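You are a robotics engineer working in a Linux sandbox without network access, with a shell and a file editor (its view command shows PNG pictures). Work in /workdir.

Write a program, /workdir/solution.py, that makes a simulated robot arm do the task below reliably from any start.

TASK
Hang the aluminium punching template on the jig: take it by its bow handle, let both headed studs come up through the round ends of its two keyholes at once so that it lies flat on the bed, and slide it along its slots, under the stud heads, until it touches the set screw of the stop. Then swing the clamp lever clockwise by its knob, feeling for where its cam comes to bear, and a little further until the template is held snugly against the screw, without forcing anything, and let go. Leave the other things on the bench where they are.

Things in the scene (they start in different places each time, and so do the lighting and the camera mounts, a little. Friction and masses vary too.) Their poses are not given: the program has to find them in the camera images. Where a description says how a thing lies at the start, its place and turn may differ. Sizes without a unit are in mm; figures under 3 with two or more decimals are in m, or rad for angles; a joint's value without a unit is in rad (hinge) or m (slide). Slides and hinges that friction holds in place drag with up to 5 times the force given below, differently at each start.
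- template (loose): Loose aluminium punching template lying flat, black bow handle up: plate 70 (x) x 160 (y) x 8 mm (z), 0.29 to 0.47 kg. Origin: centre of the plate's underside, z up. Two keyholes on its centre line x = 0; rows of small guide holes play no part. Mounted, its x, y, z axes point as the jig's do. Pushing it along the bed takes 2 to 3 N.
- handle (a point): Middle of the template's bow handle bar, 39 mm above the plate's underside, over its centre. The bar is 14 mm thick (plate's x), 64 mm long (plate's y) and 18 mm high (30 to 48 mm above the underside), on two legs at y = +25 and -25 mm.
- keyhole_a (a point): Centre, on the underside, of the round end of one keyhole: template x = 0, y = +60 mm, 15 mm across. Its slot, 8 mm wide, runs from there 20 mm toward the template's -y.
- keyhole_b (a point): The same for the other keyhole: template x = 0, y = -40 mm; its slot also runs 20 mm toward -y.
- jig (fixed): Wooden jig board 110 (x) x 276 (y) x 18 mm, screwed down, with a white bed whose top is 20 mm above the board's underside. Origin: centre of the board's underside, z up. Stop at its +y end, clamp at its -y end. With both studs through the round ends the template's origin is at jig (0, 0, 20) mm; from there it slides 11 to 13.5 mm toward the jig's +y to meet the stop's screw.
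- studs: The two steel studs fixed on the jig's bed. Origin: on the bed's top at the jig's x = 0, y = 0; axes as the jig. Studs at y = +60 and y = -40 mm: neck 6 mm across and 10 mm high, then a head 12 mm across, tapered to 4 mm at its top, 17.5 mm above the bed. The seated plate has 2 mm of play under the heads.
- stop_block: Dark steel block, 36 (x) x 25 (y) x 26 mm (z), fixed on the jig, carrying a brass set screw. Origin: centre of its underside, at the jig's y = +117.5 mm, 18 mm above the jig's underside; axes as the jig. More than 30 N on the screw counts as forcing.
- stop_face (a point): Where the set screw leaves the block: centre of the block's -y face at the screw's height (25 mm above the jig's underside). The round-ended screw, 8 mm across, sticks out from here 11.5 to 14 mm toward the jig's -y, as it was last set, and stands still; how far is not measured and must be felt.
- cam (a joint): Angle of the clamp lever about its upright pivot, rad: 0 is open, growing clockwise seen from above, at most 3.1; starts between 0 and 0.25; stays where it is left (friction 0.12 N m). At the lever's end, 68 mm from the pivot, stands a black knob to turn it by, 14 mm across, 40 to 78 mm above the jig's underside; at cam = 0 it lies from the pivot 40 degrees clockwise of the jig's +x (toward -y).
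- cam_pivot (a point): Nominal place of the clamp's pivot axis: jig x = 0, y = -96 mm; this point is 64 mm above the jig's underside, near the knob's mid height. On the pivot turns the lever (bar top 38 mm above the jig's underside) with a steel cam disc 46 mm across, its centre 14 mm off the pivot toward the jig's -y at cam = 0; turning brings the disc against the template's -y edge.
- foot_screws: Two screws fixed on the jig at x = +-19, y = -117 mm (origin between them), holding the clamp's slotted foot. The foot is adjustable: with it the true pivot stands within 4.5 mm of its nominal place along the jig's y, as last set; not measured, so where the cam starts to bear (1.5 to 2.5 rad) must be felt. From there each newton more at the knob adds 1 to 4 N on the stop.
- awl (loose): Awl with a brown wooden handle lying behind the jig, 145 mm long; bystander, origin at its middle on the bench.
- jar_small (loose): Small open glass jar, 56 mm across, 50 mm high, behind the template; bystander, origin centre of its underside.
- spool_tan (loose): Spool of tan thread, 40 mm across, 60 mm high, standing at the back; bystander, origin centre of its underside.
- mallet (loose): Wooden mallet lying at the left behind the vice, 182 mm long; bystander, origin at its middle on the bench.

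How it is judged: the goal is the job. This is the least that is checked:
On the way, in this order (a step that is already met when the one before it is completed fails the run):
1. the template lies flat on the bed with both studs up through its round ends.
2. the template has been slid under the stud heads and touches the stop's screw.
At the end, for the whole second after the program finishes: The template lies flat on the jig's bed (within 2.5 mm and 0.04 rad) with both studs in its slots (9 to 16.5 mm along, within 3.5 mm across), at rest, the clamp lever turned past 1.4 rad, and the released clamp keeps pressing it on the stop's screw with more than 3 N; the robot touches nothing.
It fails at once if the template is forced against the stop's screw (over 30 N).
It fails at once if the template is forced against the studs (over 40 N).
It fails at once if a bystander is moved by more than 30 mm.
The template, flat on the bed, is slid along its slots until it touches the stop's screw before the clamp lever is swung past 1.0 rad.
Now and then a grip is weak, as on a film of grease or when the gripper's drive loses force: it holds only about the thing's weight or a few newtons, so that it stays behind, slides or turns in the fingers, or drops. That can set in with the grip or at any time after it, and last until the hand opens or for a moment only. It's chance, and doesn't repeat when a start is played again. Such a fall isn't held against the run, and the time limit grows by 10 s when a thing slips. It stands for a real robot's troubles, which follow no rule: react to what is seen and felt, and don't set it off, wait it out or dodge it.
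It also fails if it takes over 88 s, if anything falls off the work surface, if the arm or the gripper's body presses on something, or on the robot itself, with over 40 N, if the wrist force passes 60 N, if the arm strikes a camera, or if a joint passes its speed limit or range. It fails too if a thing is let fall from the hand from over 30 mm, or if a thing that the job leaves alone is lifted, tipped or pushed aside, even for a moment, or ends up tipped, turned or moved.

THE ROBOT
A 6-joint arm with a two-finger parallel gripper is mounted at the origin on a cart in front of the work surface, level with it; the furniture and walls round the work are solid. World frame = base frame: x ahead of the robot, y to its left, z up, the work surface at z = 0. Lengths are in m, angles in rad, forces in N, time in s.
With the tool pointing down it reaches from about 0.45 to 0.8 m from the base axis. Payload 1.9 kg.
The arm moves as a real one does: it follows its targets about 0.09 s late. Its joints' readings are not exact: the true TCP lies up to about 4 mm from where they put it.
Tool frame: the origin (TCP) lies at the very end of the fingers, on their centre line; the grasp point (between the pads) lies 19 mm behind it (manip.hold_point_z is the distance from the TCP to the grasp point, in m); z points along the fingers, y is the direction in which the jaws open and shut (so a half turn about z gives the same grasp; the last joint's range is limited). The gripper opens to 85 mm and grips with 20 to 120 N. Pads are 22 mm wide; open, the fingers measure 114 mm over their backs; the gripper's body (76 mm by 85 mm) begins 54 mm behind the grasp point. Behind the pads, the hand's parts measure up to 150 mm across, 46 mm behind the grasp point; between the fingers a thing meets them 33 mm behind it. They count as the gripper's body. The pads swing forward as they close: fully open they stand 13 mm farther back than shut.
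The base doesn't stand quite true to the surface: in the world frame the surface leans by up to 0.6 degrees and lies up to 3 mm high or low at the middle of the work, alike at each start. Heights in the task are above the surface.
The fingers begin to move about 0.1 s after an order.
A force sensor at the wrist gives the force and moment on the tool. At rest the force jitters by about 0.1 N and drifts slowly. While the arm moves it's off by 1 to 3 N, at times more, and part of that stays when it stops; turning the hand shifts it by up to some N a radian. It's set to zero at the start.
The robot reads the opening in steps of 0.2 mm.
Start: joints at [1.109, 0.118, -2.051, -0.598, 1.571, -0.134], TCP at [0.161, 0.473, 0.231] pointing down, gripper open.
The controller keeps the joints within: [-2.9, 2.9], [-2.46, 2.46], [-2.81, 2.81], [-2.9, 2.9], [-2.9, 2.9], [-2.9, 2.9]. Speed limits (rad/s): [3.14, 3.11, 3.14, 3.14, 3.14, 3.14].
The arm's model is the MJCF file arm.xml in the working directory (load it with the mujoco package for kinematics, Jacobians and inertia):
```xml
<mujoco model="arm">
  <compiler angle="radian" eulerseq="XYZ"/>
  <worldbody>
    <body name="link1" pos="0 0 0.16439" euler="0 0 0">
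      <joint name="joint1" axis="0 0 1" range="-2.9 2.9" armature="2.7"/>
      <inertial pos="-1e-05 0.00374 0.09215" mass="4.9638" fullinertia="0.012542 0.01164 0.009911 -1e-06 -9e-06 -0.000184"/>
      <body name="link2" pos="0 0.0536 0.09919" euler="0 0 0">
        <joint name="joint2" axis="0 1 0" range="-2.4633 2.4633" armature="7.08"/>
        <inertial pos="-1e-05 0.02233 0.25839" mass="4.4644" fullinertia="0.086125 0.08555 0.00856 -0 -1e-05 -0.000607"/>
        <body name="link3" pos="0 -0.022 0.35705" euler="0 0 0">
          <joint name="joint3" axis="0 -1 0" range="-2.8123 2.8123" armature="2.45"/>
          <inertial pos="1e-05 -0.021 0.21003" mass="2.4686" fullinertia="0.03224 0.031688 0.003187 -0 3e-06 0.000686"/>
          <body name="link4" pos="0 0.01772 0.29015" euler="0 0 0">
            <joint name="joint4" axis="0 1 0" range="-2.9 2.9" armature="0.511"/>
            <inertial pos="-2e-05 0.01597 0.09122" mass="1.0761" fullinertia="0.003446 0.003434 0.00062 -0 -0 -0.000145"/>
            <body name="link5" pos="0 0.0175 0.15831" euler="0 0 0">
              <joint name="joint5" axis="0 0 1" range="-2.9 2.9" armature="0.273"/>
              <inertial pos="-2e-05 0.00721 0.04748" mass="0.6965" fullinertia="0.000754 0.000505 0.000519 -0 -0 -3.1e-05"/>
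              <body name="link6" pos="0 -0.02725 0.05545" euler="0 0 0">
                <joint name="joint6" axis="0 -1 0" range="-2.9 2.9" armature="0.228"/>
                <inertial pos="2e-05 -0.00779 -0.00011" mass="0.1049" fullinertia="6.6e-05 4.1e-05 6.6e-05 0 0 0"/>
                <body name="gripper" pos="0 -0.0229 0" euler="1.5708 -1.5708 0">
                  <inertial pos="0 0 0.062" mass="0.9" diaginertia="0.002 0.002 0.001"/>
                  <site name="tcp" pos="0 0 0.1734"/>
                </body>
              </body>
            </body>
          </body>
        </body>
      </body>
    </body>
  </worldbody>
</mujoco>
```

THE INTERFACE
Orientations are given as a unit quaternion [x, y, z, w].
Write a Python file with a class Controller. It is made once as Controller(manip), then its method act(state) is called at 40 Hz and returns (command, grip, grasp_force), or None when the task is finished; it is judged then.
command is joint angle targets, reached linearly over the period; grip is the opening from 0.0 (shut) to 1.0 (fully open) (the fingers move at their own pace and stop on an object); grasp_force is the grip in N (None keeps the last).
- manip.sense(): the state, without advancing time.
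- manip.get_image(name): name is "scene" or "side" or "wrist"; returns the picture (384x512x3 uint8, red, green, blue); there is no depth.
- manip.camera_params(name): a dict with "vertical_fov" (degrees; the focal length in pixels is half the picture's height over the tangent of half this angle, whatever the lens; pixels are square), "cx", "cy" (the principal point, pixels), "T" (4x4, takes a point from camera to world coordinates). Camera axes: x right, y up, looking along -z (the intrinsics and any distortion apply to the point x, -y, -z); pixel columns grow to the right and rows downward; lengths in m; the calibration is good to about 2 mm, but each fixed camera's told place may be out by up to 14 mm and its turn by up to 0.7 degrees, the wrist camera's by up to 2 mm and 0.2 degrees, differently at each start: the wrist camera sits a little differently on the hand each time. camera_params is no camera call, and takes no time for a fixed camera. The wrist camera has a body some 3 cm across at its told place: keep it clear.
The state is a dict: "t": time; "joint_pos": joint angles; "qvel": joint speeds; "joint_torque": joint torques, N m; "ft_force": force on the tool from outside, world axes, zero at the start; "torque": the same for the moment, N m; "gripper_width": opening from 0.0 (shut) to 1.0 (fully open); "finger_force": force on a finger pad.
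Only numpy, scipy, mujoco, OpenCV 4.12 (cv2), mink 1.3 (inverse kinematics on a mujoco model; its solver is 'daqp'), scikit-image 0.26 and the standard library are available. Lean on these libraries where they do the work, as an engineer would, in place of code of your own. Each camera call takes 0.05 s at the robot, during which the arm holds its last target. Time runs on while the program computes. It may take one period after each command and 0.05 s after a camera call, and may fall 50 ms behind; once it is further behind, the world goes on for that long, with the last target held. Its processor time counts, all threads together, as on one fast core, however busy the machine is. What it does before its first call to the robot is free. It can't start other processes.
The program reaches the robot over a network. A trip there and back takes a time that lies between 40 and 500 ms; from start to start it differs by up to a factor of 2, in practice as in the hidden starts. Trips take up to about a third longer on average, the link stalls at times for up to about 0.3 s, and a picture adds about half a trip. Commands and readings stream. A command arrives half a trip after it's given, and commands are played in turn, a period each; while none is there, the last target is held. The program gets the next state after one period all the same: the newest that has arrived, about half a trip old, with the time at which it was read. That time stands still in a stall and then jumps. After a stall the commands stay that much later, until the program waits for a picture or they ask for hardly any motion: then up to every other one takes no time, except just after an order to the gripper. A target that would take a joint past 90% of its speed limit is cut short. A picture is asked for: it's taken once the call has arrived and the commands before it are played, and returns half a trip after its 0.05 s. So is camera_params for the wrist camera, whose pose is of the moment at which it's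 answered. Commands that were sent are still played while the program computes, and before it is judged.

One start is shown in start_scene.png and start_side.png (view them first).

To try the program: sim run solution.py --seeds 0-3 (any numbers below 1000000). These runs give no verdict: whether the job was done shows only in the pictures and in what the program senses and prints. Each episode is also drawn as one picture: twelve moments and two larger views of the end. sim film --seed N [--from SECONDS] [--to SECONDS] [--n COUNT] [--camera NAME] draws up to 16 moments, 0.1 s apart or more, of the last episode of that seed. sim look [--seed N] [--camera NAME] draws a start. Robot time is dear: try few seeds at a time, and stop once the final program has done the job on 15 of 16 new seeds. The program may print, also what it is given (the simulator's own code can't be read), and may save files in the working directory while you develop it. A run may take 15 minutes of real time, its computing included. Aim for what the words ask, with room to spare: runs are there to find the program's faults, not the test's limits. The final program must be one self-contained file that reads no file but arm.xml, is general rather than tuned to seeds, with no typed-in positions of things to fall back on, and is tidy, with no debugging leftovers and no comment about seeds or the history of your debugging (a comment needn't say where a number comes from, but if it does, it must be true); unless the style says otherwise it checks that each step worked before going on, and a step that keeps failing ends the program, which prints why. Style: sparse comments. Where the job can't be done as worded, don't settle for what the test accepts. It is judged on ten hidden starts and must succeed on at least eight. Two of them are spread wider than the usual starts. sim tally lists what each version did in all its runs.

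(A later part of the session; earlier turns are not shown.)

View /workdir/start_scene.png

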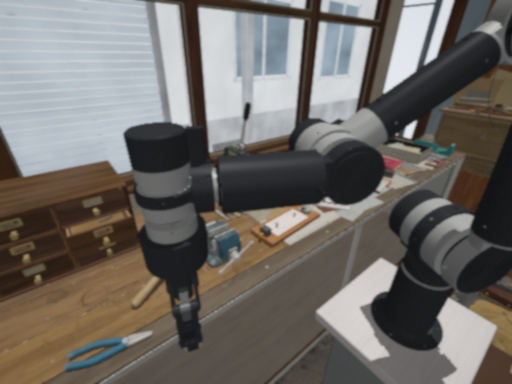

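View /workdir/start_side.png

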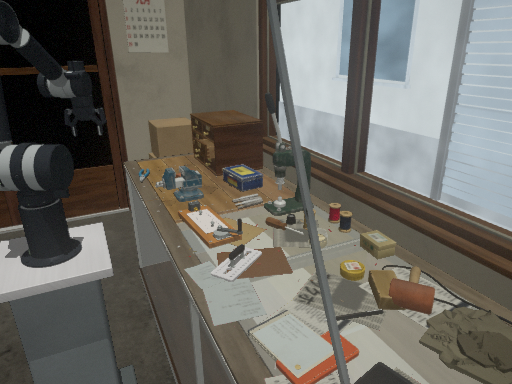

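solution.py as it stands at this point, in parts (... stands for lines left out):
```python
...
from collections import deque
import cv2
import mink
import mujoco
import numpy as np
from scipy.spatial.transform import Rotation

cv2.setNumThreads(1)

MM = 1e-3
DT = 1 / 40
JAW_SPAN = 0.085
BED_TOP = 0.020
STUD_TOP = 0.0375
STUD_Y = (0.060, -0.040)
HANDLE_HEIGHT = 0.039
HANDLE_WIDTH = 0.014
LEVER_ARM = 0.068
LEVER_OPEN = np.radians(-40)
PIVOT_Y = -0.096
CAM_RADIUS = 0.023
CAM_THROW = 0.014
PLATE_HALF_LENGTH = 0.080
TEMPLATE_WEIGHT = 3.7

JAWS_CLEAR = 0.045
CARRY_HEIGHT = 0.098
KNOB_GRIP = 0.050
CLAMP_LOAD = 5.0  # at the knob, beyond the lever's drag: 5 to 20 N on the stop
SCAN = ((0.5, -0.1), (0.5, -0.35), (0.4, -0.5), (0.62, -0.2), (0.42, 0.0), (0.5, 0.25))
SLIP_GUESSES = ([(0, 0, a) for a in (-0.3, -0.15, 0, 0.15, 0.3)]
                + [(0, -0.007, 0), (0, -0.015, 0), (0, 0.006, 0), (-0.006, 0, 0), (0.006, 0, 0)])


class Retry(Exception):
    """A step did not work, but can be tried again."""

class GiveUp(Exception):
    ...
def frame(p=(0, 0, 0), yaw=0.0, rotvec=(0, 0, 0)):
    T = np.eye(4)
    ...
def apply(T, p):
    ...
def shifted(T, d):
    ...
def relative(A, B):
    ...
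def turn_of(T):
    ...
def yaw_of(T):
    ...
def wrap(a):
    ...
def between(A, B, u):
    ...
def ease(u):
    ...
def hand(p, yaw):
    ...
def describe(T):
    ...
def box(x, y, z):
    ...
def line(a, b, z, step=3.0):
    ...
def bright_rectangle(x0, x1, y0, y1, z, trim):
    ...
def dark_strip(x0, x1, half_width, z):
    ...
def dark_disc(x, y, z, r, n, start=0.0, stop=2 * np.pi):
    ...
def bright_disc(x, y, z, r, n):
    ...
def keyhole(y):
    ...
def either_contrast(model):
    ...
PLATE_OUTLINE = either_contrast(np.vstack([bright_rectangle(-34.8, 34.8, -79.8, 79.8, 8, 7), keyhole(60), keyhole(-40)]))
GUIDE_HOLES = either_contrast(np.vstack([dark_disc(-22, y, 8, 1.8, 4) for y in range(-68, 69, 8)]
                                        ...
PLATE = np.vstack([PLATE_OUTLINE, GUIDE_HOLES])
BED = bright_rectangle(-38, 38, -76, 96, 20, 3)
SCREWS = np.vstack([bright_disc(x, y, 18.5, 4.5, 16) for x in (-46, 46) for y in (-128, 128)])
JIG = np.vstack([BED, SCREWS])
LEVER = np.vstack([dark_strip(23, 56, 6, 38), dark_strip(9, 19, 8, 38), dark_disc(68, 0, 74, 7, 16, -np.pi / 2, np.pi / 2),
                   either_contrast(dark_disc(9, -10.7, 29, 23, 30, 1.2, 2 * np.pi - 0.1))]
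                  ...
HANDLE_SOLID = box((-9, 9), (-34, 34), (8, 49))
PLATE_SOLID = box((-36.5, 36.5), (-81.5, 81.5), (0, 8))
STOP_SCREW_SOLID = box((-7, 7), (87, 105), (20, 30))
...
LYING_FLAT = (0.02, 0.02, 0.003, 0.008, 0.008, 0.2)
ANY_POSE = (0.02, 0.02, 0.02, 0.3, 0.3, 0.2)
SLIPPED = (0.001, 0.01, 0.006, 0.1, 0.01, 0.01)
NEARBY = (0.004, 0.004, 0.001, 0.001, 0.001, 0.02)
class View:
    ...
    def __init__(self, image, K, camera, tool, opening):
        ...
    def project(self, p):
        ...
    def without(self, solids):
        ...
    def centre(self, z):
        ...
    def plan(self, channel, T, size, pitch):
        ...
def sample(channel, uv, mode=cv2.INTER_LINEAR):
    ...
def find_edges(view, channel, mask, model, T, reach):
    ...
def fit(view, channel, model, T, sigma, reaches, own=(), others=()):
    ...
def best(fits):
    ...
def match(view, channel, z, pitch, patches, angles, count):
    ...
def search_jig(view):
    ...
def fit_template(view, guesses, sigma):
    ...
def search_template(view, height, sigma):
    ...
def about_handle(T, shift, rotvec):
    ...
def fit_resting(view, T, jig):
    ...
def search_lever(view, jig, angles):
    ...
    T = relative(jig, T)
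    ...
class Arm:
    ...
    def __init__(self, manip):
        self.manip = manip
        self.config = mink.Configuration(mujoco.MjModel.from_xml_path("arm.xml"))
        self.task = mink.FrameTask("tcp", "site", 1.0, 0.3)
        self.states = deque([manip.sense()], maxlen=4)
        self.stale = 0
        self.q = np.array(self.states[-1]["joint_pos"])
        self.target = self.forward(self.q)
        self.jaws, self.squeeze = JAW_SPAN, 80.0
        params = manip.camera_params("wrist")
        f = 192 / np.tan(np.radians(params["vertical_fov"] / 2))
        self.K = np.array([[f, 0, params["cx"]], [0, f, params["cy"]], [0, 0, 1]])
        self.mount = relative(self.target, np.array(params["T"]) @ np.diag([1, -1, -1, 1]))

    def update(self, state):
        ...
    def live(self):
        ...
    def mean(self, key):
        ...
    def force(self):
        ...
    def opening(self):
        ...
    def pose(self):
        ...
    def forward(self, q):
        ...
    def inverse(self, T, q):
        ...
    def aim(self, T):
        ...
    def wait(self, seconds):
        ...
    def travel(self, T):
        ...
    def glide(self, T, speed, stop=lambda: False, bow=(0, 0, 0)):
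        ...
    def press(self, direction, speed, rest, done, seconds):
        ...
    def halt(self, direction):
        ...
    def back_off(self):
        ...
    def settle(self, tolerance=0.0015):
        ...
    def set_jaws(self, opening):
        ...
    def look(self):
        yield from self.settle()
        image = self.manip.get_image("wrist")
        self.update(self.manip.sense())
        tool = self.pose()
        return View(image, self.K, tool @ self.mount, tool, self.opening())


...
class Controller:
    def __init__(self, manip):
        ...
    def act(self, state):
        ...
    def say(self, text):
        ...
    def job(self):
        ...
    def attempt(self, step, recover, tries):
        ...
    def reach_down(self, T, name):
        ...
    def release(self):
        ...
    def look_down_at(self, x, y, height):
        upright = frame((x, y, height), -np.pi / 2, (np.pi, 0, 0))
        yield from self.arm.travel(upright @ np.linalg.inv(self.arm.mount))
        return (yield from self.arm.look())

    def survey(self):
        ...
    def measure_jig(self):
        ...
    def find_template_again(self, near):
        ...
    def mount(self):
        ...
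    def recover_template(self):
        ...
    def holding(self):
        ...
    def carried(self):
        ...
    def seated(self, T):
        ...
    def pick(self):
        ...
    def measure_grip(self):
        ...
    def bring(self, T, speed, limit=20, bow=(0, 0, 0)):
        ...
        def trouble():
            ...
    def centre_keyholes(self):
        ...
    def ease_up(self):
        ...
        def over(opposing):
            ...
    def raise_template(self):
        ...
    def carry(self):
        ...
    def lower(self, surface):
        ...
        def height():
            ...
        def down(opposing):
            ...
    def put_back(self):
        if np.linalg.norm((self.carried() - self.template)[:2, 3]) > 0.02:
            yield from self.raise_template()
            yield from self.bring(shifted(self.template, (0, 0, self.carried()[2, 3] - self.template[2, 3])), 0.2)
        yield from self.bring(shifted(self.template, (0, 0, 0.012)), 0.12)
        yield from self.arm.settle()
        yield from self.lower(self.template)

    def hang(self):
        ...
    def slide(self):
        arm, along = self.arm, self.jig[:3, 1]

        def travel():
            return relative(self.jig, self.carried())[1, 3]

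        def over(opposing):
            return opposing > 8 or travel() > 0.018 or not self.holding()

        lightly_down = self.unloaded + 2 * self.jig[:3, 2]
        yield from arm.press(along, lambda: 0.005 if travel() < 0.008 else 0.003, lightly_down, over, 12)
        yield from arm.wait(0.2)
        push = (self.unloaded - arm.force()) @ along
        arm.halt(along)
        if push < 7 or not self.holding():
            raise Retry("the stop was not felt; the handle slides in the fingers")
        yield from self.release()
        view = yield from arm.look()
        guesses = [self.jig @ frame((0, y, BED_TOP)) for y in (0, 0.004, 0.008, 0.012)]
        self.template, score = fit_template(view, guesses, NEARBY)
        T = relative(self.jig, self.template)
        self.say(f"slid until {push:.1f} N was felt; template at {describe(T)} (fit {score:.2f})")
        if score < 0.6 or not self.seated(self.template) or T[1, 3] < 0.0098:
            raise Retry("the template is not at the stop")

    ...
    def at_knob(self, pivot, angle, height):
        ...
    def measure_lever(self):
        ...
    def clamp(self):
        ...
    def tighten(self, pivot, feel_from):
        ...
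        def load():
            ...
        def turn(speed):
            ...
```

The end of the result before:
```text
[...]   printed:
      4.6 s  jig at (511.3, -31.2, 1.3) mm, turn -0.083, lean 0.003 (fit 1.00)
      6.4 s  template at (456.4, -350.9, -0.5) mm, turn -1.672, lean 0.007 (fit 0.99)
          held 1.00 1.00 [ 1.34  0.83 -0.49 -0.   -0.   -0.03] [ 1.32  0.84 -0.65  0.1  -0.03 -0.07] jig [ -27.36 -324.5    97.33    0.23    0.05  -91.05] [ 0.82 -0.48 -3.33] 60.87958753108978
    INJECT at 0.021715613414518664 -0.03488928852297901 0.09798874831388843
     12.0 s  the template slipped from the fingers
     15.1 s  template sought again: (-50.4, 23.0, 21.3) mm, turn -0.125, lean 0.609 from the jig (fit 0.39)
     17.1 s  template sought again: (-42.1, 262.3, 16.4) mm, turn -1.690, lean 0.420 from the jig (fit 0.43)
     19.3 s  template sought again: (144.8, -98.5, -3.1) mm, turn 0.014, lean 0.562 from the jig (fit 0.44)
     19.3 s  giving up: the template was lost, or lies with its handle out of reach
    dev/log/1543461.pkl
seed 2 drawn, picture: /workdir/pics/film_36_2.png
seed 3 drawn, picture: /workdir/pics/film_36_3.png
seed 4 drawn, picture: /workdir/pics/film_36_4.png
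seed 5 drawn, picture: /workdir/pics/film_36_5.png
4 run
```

```bash
cd /workdir; dev/py "D=load(1543461);sheet(D,[4,5,6],cols=3);print(len(D['views']))"
```

View /tmp/a.png

```text
7
```

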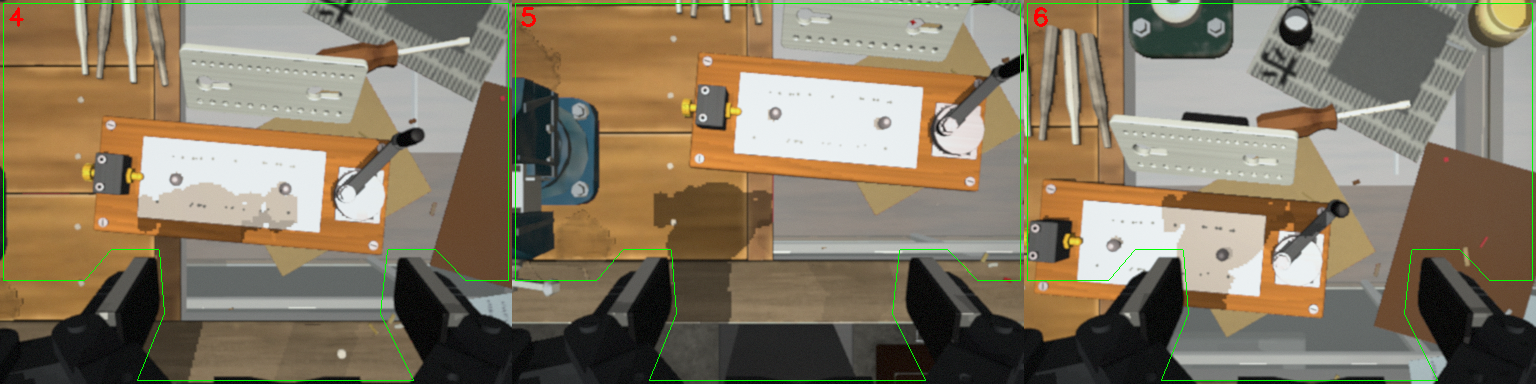

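```bash
cd /workdir; python - <<'E'
s=open('solution.py').read()
s=''.join(l for l in s.splitlines(True) if '#DBG' not in l)
s=s.replace("T[1, 3] < 0.0098","T[1, 3] < 0.009").replace("shifted(self.template, (0, 0, 0.012))","shifted(self.template, (0, 0, 0.02))")
s=s.replace("self.mount = relative","self.camera_mount = relative").replace("tool @ self.mount","tool @ self.camera_mount").replace("self.arm.mount","self.arm.camera_mount")
s=s.replace("SCAN = (","# Camera stations that cover the reachable part of the bench.\nSCAN = (")
s=s.replace("SLIP_GUESSES = (","# Ways the handle may have slipped in the jaws: along y, along z, turned about x.\nSLIP_GUESSES = (")
s=s.replace("f = 192 / np.tan","f = IMAGE_HEIGHT / 2 / np.tan").replace("JAW_SPAN = 0.085\n","IMAGE_HEIGHT = 384\nJAW_SPAN = 0.085\n")
open('solution.py','w').write(s)
E
awk 'length>120{print FILENAME":"FNR": "length}' solution.py; sed -n '1,125p;255,800p' solution.py
```

```text
solution.py:133: 122
solution.py:142: 121
solution.py:149: 123
solution.py:434: 123
solution.py:783: 128
solution.py:818: 121
"""Hang the punching template on the jig's studs, slide it to the stop and clamp it."""
from collections import deque

import cv2
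import mink
import mujoco
import numpy as np
from scipy.spatial.transform import Rotation

cv2.setNumThreads(1)

MM = 1e-3
DT = 1 / 40
IMAGE_HEIGHT = 384
JAW_SPAN = 0.085
BED_TOP = 0.020
STUD_TOP = 0.0375
STUD_Y = (0.060, -0.040)
HANDLE_HEIGHT = 0.039
HANDLE_WIDTH = 0.014
LEVER_ARM = 0.068
LEVER_OPEN = np.radians(-40)
PIVOT_Y = -0.096
CAM_RADIUS = 0.023
CAM_THROW = 0.014
PLATE_HALF_LENGTH = 0.080
TEMPLATE_WEIGHT = 3.7

JAWS_CLEAR = 0.045
CARRY_HEIGHT = 0.098
KNOB_GRIP = 0.050
CLAMP_LOAD = 5.0  # at the knob, beyond the lever's drag: 5 to 20 N on the stop
# Camera stations that cover the reachable part of the bench.
SCAN = ((0.5, -0.1), (0.5, -0.35), (0.4, -0.5), (0.62, -0.2), (0.42, 0.0), (0.5, 0.25))
# Ways the handle may have slipped in the jaws: along y, along z, turned about x.
SLIP_GUESSES = ([(0, 0, a) for a in (-0.3, -0.15, 0, 0.15, 0.3)]
                + [(0, -0.007, 0), (0, -0.015, 0), (0, 0.006, 0), (-0.006, 0, 0), (0.006, 0, 0)])


class Retry(Exception):
    """A step did not work, but can be tried again."""


class GiveUp(Exception):
    """The job cannot be finished."""


# ---- Geometry

def frame(p=(0, 0, 0), yaw=0.0, rotvec=(0, 0, 0)):
    T = np.eye(4)
    T[:3, :3] = (Rotation.from_euler("z", yaw) * Rotation.from_rotvec(rotvec)).as_matrix()
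    T[:3, 3] = p
    return T


def apply(T, p):
    return np.asarray(p) @ T[:3, :3].T + T[:3, 3]


def shifted(T, d):
    return frame(d) @ T


def relative(A, B):
    return np.linalg.inv(A) @ B


def turn_of(T):
    return Rotation.from_matrix(T[:3, :3]).as_rotvec()


def yaw_of(T):
    return np.arctan2(T[1, 0], T[0, 0])


def wrap(a):
    return (a + np.pi) % (2 * np.pi) - np.pi


def between(A, B, u):
    return shifted(A @ frame(rotvec=turn_of(relative(A, B)) * u), (B - A)[:3, 3] * u)


def ease(u):
    return u ** 3 * (10 - 15 * u + 6 * u * u)


def hand(p, yaw):
    """Tool pointing down at p, its x axis (the camera's side) turned by yaw."""
    return frame(p, yaw, (np.pi, 0, 0))


def describe(T):
    x, y, z = T[:3, 3] / MM
    return f"({x:.1f}, {y:.1f}, {z:.1f}) mm, turn {yaw_of(T):.3f}, lean {np.arccos(min(T[2, 2], 1)):.3f}"


def box(x, y, z):
    return np.array([[a, b, c] for a in x for b in y for c in z]) * MM


# ---- Edge models, laid out in mm
# A row is a point, a normal from the bright side to the dark, and the weight of the reverse contrast.

def line(a, b, z, step=3.0):
    a, b = np.array(a, float), np.array(b, float)
    length = np.linalg.norm(b - a)
    t = (b - a) / length
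    return np.array([[x * MM, y * MM, z * MM, t[1], -t[0], 0, 0] for x, y in np.linspace(a, b, int(length / step))])


def bright_rectangle(x0, x1, y0, y1, z, trim):
    return np.vstack([line((x0 + trim, y0), (x1 - trim, y0), z), line((x1, y0 + trim), (x1, y1 - trim), z),
                      line((x1 - trim, y1), (x0 + trim, y1), z), line((x0, y1 - trim), (x0, y0 + trim), z)])


def dark_strip(x0, x1, half_width, z):
    return np.vstack([line((x0, half_width), (x1, half_width), z, 2), line((x1, -half_width), (x0, -half_width), z, 2)])


def dark_disc(x, y, z, r, n, start=0.0, stop=2 * np.pi):
    a = start + (np.arange(n) + 0.5) / n * (stop - start)
    c, s = np.cos(a), np.sin(a)
    return np.c_[(x + r * c) * MM, (y + r * s) * MM, np.full(n, z * MM), -c, -s, np.zeros((n, 2))]
def match(view, channel, z, pitch, patches, angles, count):
    """The best places (x, y, yaw) at height z for a pattern of signed rectangles."""
    centre = view.centre(z)
    size = int(1.4 * (view.camera[2, 3] - z) / pitch)
    plan = view.plan(channel * view.clear, frame(centre), size, pitch)
    half = int(np.hypot(patches[0][1], patches[0][3]) * MM / pitch) + 2
    u, v = np.meshgrid(*[np.arange(-half, half + 1) * pitch / MM] * 2)
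    scores = []
    for a in angles:
        x, y = np.cos(a) * u + np.sin(a) * v, np.cos(a) * v - np.sin(a) * u
        kernel = np.zeros(u.shape, np.float32)
        for x0, x1, y0, y1, sign in patches:
            kernel[(x >= x0) & (x <= x1) & (y >= y0) & (y <= y1)] = sign
        kernel /= np.where(kernel > 0, np.sum(kernel > 0), np.sum(kernel < 0))
        scores.append(cv2.filter2D(plan, -1, kernel, borderType=cv2.BORDER_CONSTANT))
    score, turn = np.max(scores, 0), np.argmax(scores, 0)
    for _ in range(count):
        r, c = np.unravel_index(score.argmax(), score.shape)
        cv2.circle(score, (int(c), int(r)), int(0.03 / pitch), -9.0, -1)
        yield centre[0] + (c - (size - 1) / 2) * pitch, centre[1] + (r - (size - 1) / 2) * pitch, angles[turn[r, c]]


def search_jig(view):
    orange = np.clip((view.red - view.blue) / (view.red + 5) / 0.65, 0, 1) * 2 - 1
    patches = [(-53, 53, -110, 110, 1), (-38, 38, -86, 86, -1)]
    fits = []
    for x, y, yaw in match(view, orange, BED_TOP, 0.004, patches, np.radians(np.arange(0, 180, 5)), 2):
        ways = []
        for flip in (0, np.pi):
            T = frame((x, y, 0), yaw + flip) @ frame((0, -0.01, 0))
            T, score = fit(view, view.blue, BED, T, LYING_FLAT, (10, 8, 5, 3, 2))
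            screws = fit(view, view.blue, SCREWS, T, (1e-4,) * 6, (2,))[1]
            ways.append(((T, score * (screws > 0.4)), screws))
        fits.append(best(ways)[0])
    return best(fits)


def fit_template(view, guesses, sigma):
    fits = []
    for T in guesses:
        rough = fit(view, view.gray, PLATE_OUTLINE, T, sigma, (10, 8, 6, 4), [HANDLE_SOLID])[0]
        fits += [fit(view, view.gray, PLATE, start, sigma, (4, 3, 2, 2), [HANDLE_SOLID]) for start in (T, rough)]
    return best(fits)


def search_template(view, height, sigma):
    """Look for a dark bar on a lighter ground, at the levels of a lit plate and of a shaded one."""
    white = np.percentile(view.gray, 99)
    patches = [(-26, 26, -55, 55, 1), (-13, 13, -38, 38, 0), (-6, 6, -31, 31, -1)]
    guesses = []
    for level in (0.65, 0.35):
        light = np.clip((view.gray / white - level) / 0.15, -1, 1).astype(np.float32)
        for x, y, yaw in match(view, light, height + 0.044, 0.0025, patches, np.radians(np.arange(0, 180, 6)), 3):
            guesses += [frame((x, y, height), yaw + flip) for flip in (0, np.pi)]
    return fit_template(view, guesses, sigma)


def about_handle(T, shift, rotvec):
    return T @ frame(np.add(shift, (0, 0, HANDLE_HEIGHT)), 0, rotvec) @ frame((0, 0, -HANDLE_HEIGHT))


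def fit_resting(view, T, jig):
    """Refine the pose of a loose template; it is taken to lie level unless a leaning pose fits clearly better."""
    tilts = [(0, 0, 0), (-0.25, 0, 0), (0.25, 0, 0), (0, -0.35, 0), (0, 0.35, 0)]
    free = fit_template(view, [about_handle(T, (0, 0, 0), tilt) for tilt in tilts], ANY_POSE)
    T, eye = relative(jig, free[0]), relative(jig, view.camera)[:3, 3]
    level = []
    for z, sigma in ((0, LYING_FLAT), (BED_TOP, NEARBY)):
        p = eye + (T[:3, 3] - eye) * (z - eye[2]) / (T[2, 3] - eye[2])
        level.append(fit_template(view, [jig @ frame(p, yaw_of(T))], sigma))
    return best(level) if best(level)[1] > free[1] - 0.04 else free


def search_lever(view, jig, angles):
    """The pivot's y in the jig's frame, the cam angle and the score."""
    starts = [jig @ frame((0, PIVOT_Y + dy, 0), LEVER_OPEN - angle) for angle in angles for dy in (-0.003, 0.003)]
    T, score = best(fit(view, view.red, LEVER, T, (0.004, 0.004, 1e-4, 1e-4, 1e-4, 0.1), (8, 5, 3, 2)) for T in starts)
    T = relative(jig, T)
    plausible = abs(T[0, 3]) < 0.004 and abs(T[1, 3] - PIVOT_Y) < 0.008
    return T[1, 3], wrap(LEVER_OPEN - yaw_of(T) - 1.5) + 1.5, score * plausible


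# ---- Motion

class Arm:
    """Motion and sensing. The motions are generators that yield once per control period."""

    def __init__(self, manip):
        self.manip = manip
        self.config = mink.Configuration(mujoco.MjModel.from_xml_path("arm.xml"))
        self.task = mink.FrameTask("tcp", "site", 1.0, 0.3)
        self.states = deque([manip.sense()], maxlen=4)
        self.stale = 0
        self.q = np.array(self.states[-1]["joint_pos"])
        self.target = self.forward(self.q)
        self.jaws, self.squeeze = JAW_SPAN, 80.0
        params = manip.camera_params("wrist")
        f = IMAGE_HEIGHT / 2 / np.tan(np.radians(params["vertical_fov"] / 2))
        self.K = np.array([[f, 0, params["cx"]], [0, f, params["cy"]], [0, 0, 1]])
        self.camera_mount = relative(self.target, np.array(params["T"]) @ np.diag([1, -1, -1, 1]))

    def update(self, state):
        self.stale = 0 if state["t"] > self.states[-1]["t"] else self.stale + 1
        if not self.stale:
            self.states.append(state)

    def live(self):
        """False while the link has stalled."""
        return self.stale < 2

    def mean(self, key):
        return np.mean([s[key] for s in self.states], 0)

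    def force(self):
        return self.mean("ft_force")

    def opening(self):
        return self.states[-1]["gripper_width"] * JAW_SPAN

    def pose(self):
        return self.forward(self.states[-1]["joint_pos"])

    def forward(self, q):
        self.config.update(np.array(q))
        return self.config.get_transform_frame_to_world("tcp", "site").as_matrix()

    def inverse(self, T, q):
        self.config.update(q)
        self.task.set_target(mink.SE3.from_matrix(T))
        for _ in range(50):
            v = mink.solve_ik(self.config, [self.task], 1.0, "daqp", 1e-6)
            self.config.integrate_inplace(v * min(1, 0.3 / (np.abs(v).max() + 1e-12)), 1.0)
            if np.abs(v).max() < 1e-4:
                break
        if np.linalg.norm(self.task.compute_error(self.config)) > 0.003:
            raise GiveUp(f"the place {T[:3, 3].round(3)} is out of reach")
        return self.config.q.copy()

    def aim(self, T):
        self.q, self.target = self.inverse(T, self.q), T

    def wait(self, seconds):
        for _ in range(round(seconds / DT)):
            yield

    def travel(self, T):
        """Move through free space along a line in joint space."""
        start, guess = self.q.copy(), self.q.copy()
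        guess[0] = np.arctan2(T[1, 3], T[0, 3]) - 0.1
        guess[5] = np.clip(wrap(guess[0] - yaw_of(T)), -2.85, 2.85)
        goal = self.inverse(T, guess)
        steps = int((0.5 + np.max(np.abs(goal - start) / [1.1, 0.8, 1.0, 1.2, 1.2, 1.8])) / DT)
        for i in range(1, steps + 1):
            self.q = start + (goal - start) * ease(i / steps)
            yield
        self.target = T

    def glide(self, T, speed, stop=lambda: False, bow=(0, 0, 0)):
        """Move at the given mean speed along a line, offset by bow at its middle; True if stop() ended the move."""
        start = self.target
        shift, turn = np.linalg.norm((T - start)[:3, 3]), np.linalg.norm(turn_of(relative(start, T)))
        steps = int((0.25 + max(shift / speed, turn / min(1.1, 12 * speed))) / DT)
        for i in range(1, steps + 1):
            if stop():
                return True
            u = ease(i / steps)
            self.aim(shifted(between(start, T, u), np.multiply(bow, 4 * u * (1 - u))))
            yield
        return False

    def press(self, direction, speed, rest, done, seconds):
        """Advance at speed(), giving way to forces beyond rest, until done(opposing force); False on time-out."""
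        for _ in range(round(seconds / DT)):
            load = self.force() - rest
            opposing = -load @ direction
            if done(opposing):
                return True
            if self.live():
                side = load + opposing * direction
                v = direction * speed() * np.clip(1 - opposing / 14, -1, 1) + 0.15 * MM * (side - np.clip(side, -1.5, 1.5))
                self.aim(shifted(self.target, v * DT))
            yield
        return False

    def halt(self, direction):
        """Take back the lead that the target has over the arm along direction."""
        self.aim(shifted(self.target, direction * (direction @ (self.pose() - self.target)[:3, 3])))

    def back_off(self):
        """Return to where the arm was last seen to be."""
        yield from self.glide(self.pose(), 0.2)

    def settle(self, tolerance=0.0015):
        for i in range(60):
            state = self.states[-1]
            arrived = np.abs(state["joint_pos"] - self.q).max() < tolerance
            if self.live() and (arrived or i > 24) and np.abs(state["qvel"]).max() < 0.015:
                return
            yield

    def set_jaws(self, opening):
        self.jaws = opening
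        yield from self.wait(0.3)
        for _ in range(70):
            widths = [s["gripper_width"] for s in self.states]
            if np.ptp(widths) < 0.004 and (abs(self.opening() - opening) < 0.003 or self.mean("finger_force") > 1):
                return
            yield

    def look(self):
        yield from self.settle()
        image = self.manip.get_image("wrist")
        self.update(self.manip.sense())
        tool = self.pose()
        return View(image, self.K, tool @ self.camera_mount, tool, self.opening())


# ---- The job

class Controller:
    def __init__(self, manip):
        self.arm = Arm(manip)
        self.grasp = hand((0, 0, HANDLE_HEIGHT - manip.hold_point_z), np.pi / 2)
        self.jig = self.template = self.held = self.unloaded = None
        self.hung = False
        self.cam = 0.125
        self.steps = self.job()

    def act(self, state):
        self.arm.update(state)
        try:
            next(self.steps)
        except StopIteration:
            return None
        except GiveUp as why:
            self.say(f"giving up: {why}")
            return None
        return self.arm.q, self.arm.jaws / JAW_SPAN, self.arm.squeeze

    def say(self, text):
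        print(f"{self.arm.states[-1]['t']:5.1f} s  {text}")

    def job(self):
        yield from self.survey()
        yield from self.measure_jig()
        yield from self.attempt(self.mount, self.recover_template, 7)
        yield from self.attempt(self.clamp, self.release, 3)

    def attempt(self, step, recover, tries):
        for _ in range(tries):
            try:
                return (yield from step())
            except Retry as why:
                self.say(why)
            yield from recover()
        raise GiveUp(f"the step '{step.__name__}' failed {tries} times")

    def reach_down(self, T, name):
        arm, rest = self.arm, self.arm.force()
        for gap, speed in ((0.045, 0.15), (0, 0.035)):
            if (yield from arm.glide(T @ frame((0, 0, -gap)), speed, lambda: np.linalg.norm(arm.force() - rest) > 7)):
                yield from arm.back_off()
                raise Retry(f"the fingers met something on the way to the {name}")

    def release(self):
        yield from self.arm.set_jaws(JAWS_CLEAR)
        self.held = None
        yield from self.arm.glide(shifted(self.arm.target, (0, 0, 0.09)), 0.15)

    # Finding things

    def look_down_at(self, x, y, height):
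        upright = frame((x, y, height), -np.pi / 2, (np.pi, 0, 0))
        yield from self.arm.travel(upright @ np.linalg.inv(self.arm.camera_mount))
        return (yield from self.arm.look())

    def survey(self):
        for x, y in SCAN:
            view = yield from self.look_down_at(x, y, 0.5)
            if self.jig is None:
                T, score = search_jig(view)
                self.jig = T if score > 0.75 else None
            if self.template is None:
                T, score = search_template(view, 0.0, LYING_FLAT)
                self.template = T if score > 0.75 else None
            if self.jig is not None and self.template is not None:
                return
        raise GiveUp("the jig or the template was not found")

    def measure_jig(self):
        """The hand is turned as it will be for hanging, so that the camera mount's error cancels."""
        for x in (0, 0.02, -0.02):
            yield from self.arm.travel(self.jig @ hand((x, 0.03, 0.15), np.pi / 2))
            view = yield from self.arm.look()
            T, score = fit(view, view.blue, JIG, self.jig, LYING_FLAT, (12, 8, 5, 3, 2, 2), [STOP_SCREW_SOLID])
            if score > 0.7:
                self.jig = T
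                self.say(f"jig at {describe(T)} (fit {score:.2f})")
                return
        raise GiveUp("the jig could not be measured")

    def find_template_again(self, near):
        self.arm.jaws = JAW_SPAN
        for dx, dy in ((0, 0), (-0.06, 0.08), (0.06, -0.08)):
            view = yield from self.look_down_at(max(near[0] + dx - 0.02, 0.38), near[1] + dy, 0.4)
            T = best(search_template(view, height, ANY_POSE) for height in (0.0, 0.025))[0]
            T, score = fit_resting(view, T, self.jig)
            self.say(f"template sought again: {describe(relative(self.jig, T))} from the jig (fit {score:.2f})")
            if score > 0.72:
                self.template = T
                return
        raise GiveUp("the template was lost, or lies with its handle out of reach")

    # The template

    def mount(self):
        yield from self.pick()
        if not (self.hung and self.seated(self.template)):
            self.hung = False
            if relative(self.jig, self.template)[2, 3] > 0.007:
                yield from self.measure_grip()
                yield from self.centre_keyholes()
                self.hung = self.seated(self.carried())
                if not self.hung:
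                    yield from self.ease_up()
            if not self.hung:
                yield from self.carry()
                yield from self.hang()
        yield from self.slide()

    def recover_template(self):
        if self.held is not None and self.holding() and relative(self.jig, self.carried())[2, 3] > STUD_TOP + 0.003:
            try:
                yield from self.put_back()
            except Retry as why:
                self.say(why)
        near = self.arm.pose()[:2, 3]
        yield from self.release()
        yield from self.find_template_again(near)

    def holding(self):
        return abs(self.arm.opening() - HANDLE_WIDTH) < 0.005

    def carried(self):
        return self.arm.pose() @ self.held

    def seated(self, T):
        T = relative(self.jig, T)
        x, y, z = T[:3, 3]
        return abs(x) < 0.004 and -0.004 < y < 0.017 and abs(z - BED_TOP) < 0.004 and np.abs(turn_of(T)).max() < 0.04

    def pick(self):
        arm = self.arm
        if self.template[2, 2] < 0.75:
            raise GiveUp("the template leans too far to be taken by its handle")
        arm.jaws = JAWS_CLEAR
        yield from arm.travel(self.template @ self.grasp @ frame((0, 0, -0.11)))
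        view = yield from arm.look()
        T, score = fit_resting(view, self.template, self.jig)
        if score < 0.68:
            raise Retry("the template is not where it was seen")
        self.template = T
        self.say(f"template at {describe(T)} (fit {score:.2f})")
        arm.jaws = 0.032
        yield from self.reach_down(T @ self.grasp, "handle")
        yield from arm.settle(0.003)
        self.unloaded = arm.force()
        yield from arm.set_jaws(0.0)
        if not self.holding():
            raise Retry("the handle is not between the fingers")
        self.held = np.linalg.inv(self.grasp)

    def measure_grip(self):
        """Update the template's pose in the hand; returns how far the handle has moved and turned in it."""
        view = yield from self.arm.look()
        before, handle = view.tool @ self.held, frame((0, 0, HANDLE_HEIGHT))
        slipped = [about_handle(before, (0, y, z), (a, 0, 0)) for y, z, a in SLIP_GUESSES]
        T, score = fit_template(view, [before], NEARBY)
        other, other_score = fit_template(view, slipped, SLIPPED)
        if other_score > score + (0 if abs(turn_of(relative(T, other))[0]) > 0.04 else 0.05):
            T, score = other, other_score
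        if score < 0.55 or not self.holding():
            raise Retry("the template is not seen in the hand")
        self.held = relative(view.tool, T)
        moved = relative(before @ handle, T @ handle)
        return np.linalg.norm(moved[1:3, 3]), abs(turn_of(moved)[0])

    def bring(self, T, speed, limit=20, bow=(0, 0, 0)):
        """Move the held template to the pose T."""
        arm, rest = self.arm, self.arm.force()

        def trouble():
            return not self.holding() or np.linalg.norm(arm.force() - rest) > limit

        if (yield from arm.glide(T @ np.linalg.inv(self.held), speed, trouble, bow)):
            if not self.holding():
                raise Retry("the template slipped from the fingers")
            yield from arm.back_off()
            raise Retry("the template caught on something")

    def centre_keyholes(self):
        """Where a stud stands in a keyhole, bring the round end over it."""
        T, misses = relative(self.jig, self.carried()), []
        for hole in apply(T, [(0, y, 0) for y in STUD_Y]):
            for y in STUD_Y:
                miss = np.array([-hole[0], y - hole[1], 0])
                across, along, _ = miss @ T[:3, :3]
                if hole[2] < STUD_TOP and abs(across) < 0.007 and -0.023 < along < 0.007:
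                    misses.append(miss)
        if len(misses) == 2 and abs(yaw_of(T)) < 0.2:
            T = frame(yaw=-yaw_of(T)) @ T
            yield from self.bring(self.jig @ shifted(T, (-T[0, 3], -T[1, 3], 0)), 0.004, 12)
        elif misses:
            yield from self.bring(self.jig @ shifted(T, misses[0]), 0.004, 12)
        yield from self.arm.settle()

    def ease_up(self):
        """Raise the template gently until it is clear of the studs' heads."""
        arm, up = self.arm, self.jig[:3, 2]
        goal = arm.pose()[2, 3] + 0.02

        def over(opposing):
            return opposing > 9 or arm.pose()[2, 3] > goal or not self.holding()

        yield from arm.press(up, lambda: 0.007, self.unloaded - TEMPLATE_WEIGHT * up, over, 6)
        if not self.holding():
            raise Retry("the template slipped from the fingers")
        if arm.pose()[2, 3] < goal:
            yield from arm.back_off()
            raise Retry("the template is caught and does not come up")

    def raise_template(self):
        T = self.arm.target @ self.held
        lowest = apply(relative(self.jig, T), PLATE_SOLID)[:, 2].min()
        yield from self.bring(shifted(T, (0, 0, max(CARRY_HEIGHT - lowest, 0))), 0.13)

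    def carry(self):
        yield from self.raise_template()
        shift, turn = yield from self.measure_grip()
        if shift > 0.006 or turn > 0.1 or self.arm.mean("finger_force") < 0.4 * self.arm.squeeze:
            raise Retry("the grip on the handle is weak")
        # The jaws centre the handle, so its offset in the picture is the camera mount's error.
        self.grasp[0, 3] = np.linalg.inv(self.held)[0, 3]
        # A plate dropped on the clamp skates off the side it overhangs: bow the path away from the bench's edge.
        x, y, _ = relative(self.jig, self.carried())[:3, 3]
        bow = max(0.05 - x / 2, 0) * self.jig[:3, 0] * (y < -0.15)
        yield from self.bring(self.jig @ frame((0, 0, CARRY_HEIGHT)), 0.25, bow=bow)
        yield from self.bring(self.jig @ frame((0, 0, STUD_TOP + 0.018)), 0.1)

    def lower(self, surface):
        """Lower the template along the z of the pose surface until it is felt to rest; False if it stays above."""
        arm, up = self.arm, surface[:3, 2]
        rest = arm.force()

        def height():
            return relative(surface, self.carried())[2, 3]

        def down(opposing):
            return not self.holding() or height() < -0.005 or (height() < 0.003 and opposing > 4.5)

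        landed = yield from arm.press(-up, lambda: 0.008 if height() > 0.0045 else 0.002, rest, down, 8)
        if not self.holding():
            raise Retry("the template slipped from the fingers")
        arm.halt(up)
        self.unloaded = rest + TEMPLATE_WEIGHT * up
        return landed

    def put_back(self):
        if np.linalg.norm((self.carried() - self.template)[:2, 3]) > 0.02:
            yield from self.raise_template()
            yield from self.bring(shifted(self.template, (0, 0, self.carried()[2, 3] - self.template[2, 3])), 0.2)
        yield from self.bring(shifted(self.template, (0, 0, 0.02)), 0.12)
        yield from self.arm.settle()
        yield from self.lower(self.template)

    def hang(self):
        for _ in range(3):
            yield from self.measure_grip()
            yield from self.bring(self.jig @ frame((0, 0, STUD_TOP + 0.005)), 0.04)
            yield from self.arm.settle()
            landed = yield from self.lower(self.jig @ frame((0, 0, BED_TOP)))
            yield from self.measure_grip()
            self.hung = landed and self.seated(self.carried())
            if self.hung:
                self.say(f"template on the studs at {describe(relative(self.jig, self.carried()))}")
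                return
            self.say("the template did not go down over the studs")
            yield from self.centre_keyholes()
            yield from self.ease_up()
        raise Retry("the template keeps missing the studs")

    def slide(self):
        arm, along = self.arm, self.jig[:3, 1]

        def travel():
            return relative(self.jig, self.carried())[1, 3]

        def over(opposing):
            return opposing > 8 or travel() > 0.018 or not self.holding()

        lightly_down = self.unloaded + 2 * self.jig[:3, 2]
        yield from arm.press(along, lambda: 0.005 if travel() < 0.008 else 0.003, lightly_down, over, 12)
        yield from arm.wait(0.2)
        push = (self.unloaded - arm.force()) @ along
        arm.halt(along)
        if push < 7 or not self.holding():
            raise Retry("the stop was not felt; the handle slides in the fingers")
        yield from self.release()
        view = yield from arm.look()
        guesses = [self.jig @ frame((0, y, BED_TOP)) for y in (0, 0.004, 0.008, 0.012)]
        self.template, score = fit_template(view, guesses, NEARBY)
        T = relative(self.jig, self.template)
        self.say(f"slid until {push:.1f} N was felt; template at {describe(T)} (fit {score:.2f})")
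        if score < 0.6 or not self.seated(self.template) or T[1, 3] < 0.009:
            raise Retry("the template is not at the stop")

    # The clamp

    def at_knob(self, pivot, angle, height):
        """Tool pose at the knob, the jaws across its path as nearly as the last joint's range allows."""
        p = apply(self.jig @ frame((0, pivot, 0), LEVER_OPEN - angle), (LEVER_ARM, 0, height))
        bearing = np.arctan2(p[1], p[0])
        yaw = wrap(yaw_of(self.jig) - bearing) + LEVER_OPEN - angle + np.pi
        return hand(p, bearing + np.clip(yaw, -2.65, 2.65))

    def measure_lever(self):
        view = yield from self.arm.look()
        plate = apply(self.template, PLATE_SOLID)
        jig, score = fit(view, view.blue, JIG, self.jig, (0.005, 0.005, 0.001, 0.001, 0.001, 0.005), (10, 6, 3, 2), (), [plate])
        jig = jig if score > 0.5 else self.jig
        pivot, angle, score = search_lever(view, jig, self.cam + np.arange(-0.15, 0.2, 0.1))
        if score < 0.5:
            pivot, angle, score = search_lever(view, jig, np.arange(0, 3, 0.12))
        if score < 0.45:
            raise Retry("the clamp lever is not seen")
        self.cam = angle
        self.say(f"lever at {angle:.2f} rad, pivot at {pivot / MM:.1f} mm (fit {score:.2f})")
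        return jig, pivot

    def clamp(self):
        arm = self.arm
        travel = relative(self.jig, self.template)[1, 3]
        yield from arm.travel(self.at_knob(PIVOT_Y, self.cam, 0.12))
        jig, pivot = yield from self.measure_lever()
        self.jig, self.template = jig, jig @ relative(self.jig, self.template)
        yield from self.reach_down(self.at_knob(pivot, self.cam, KNOB_GRIP), "knob")
```

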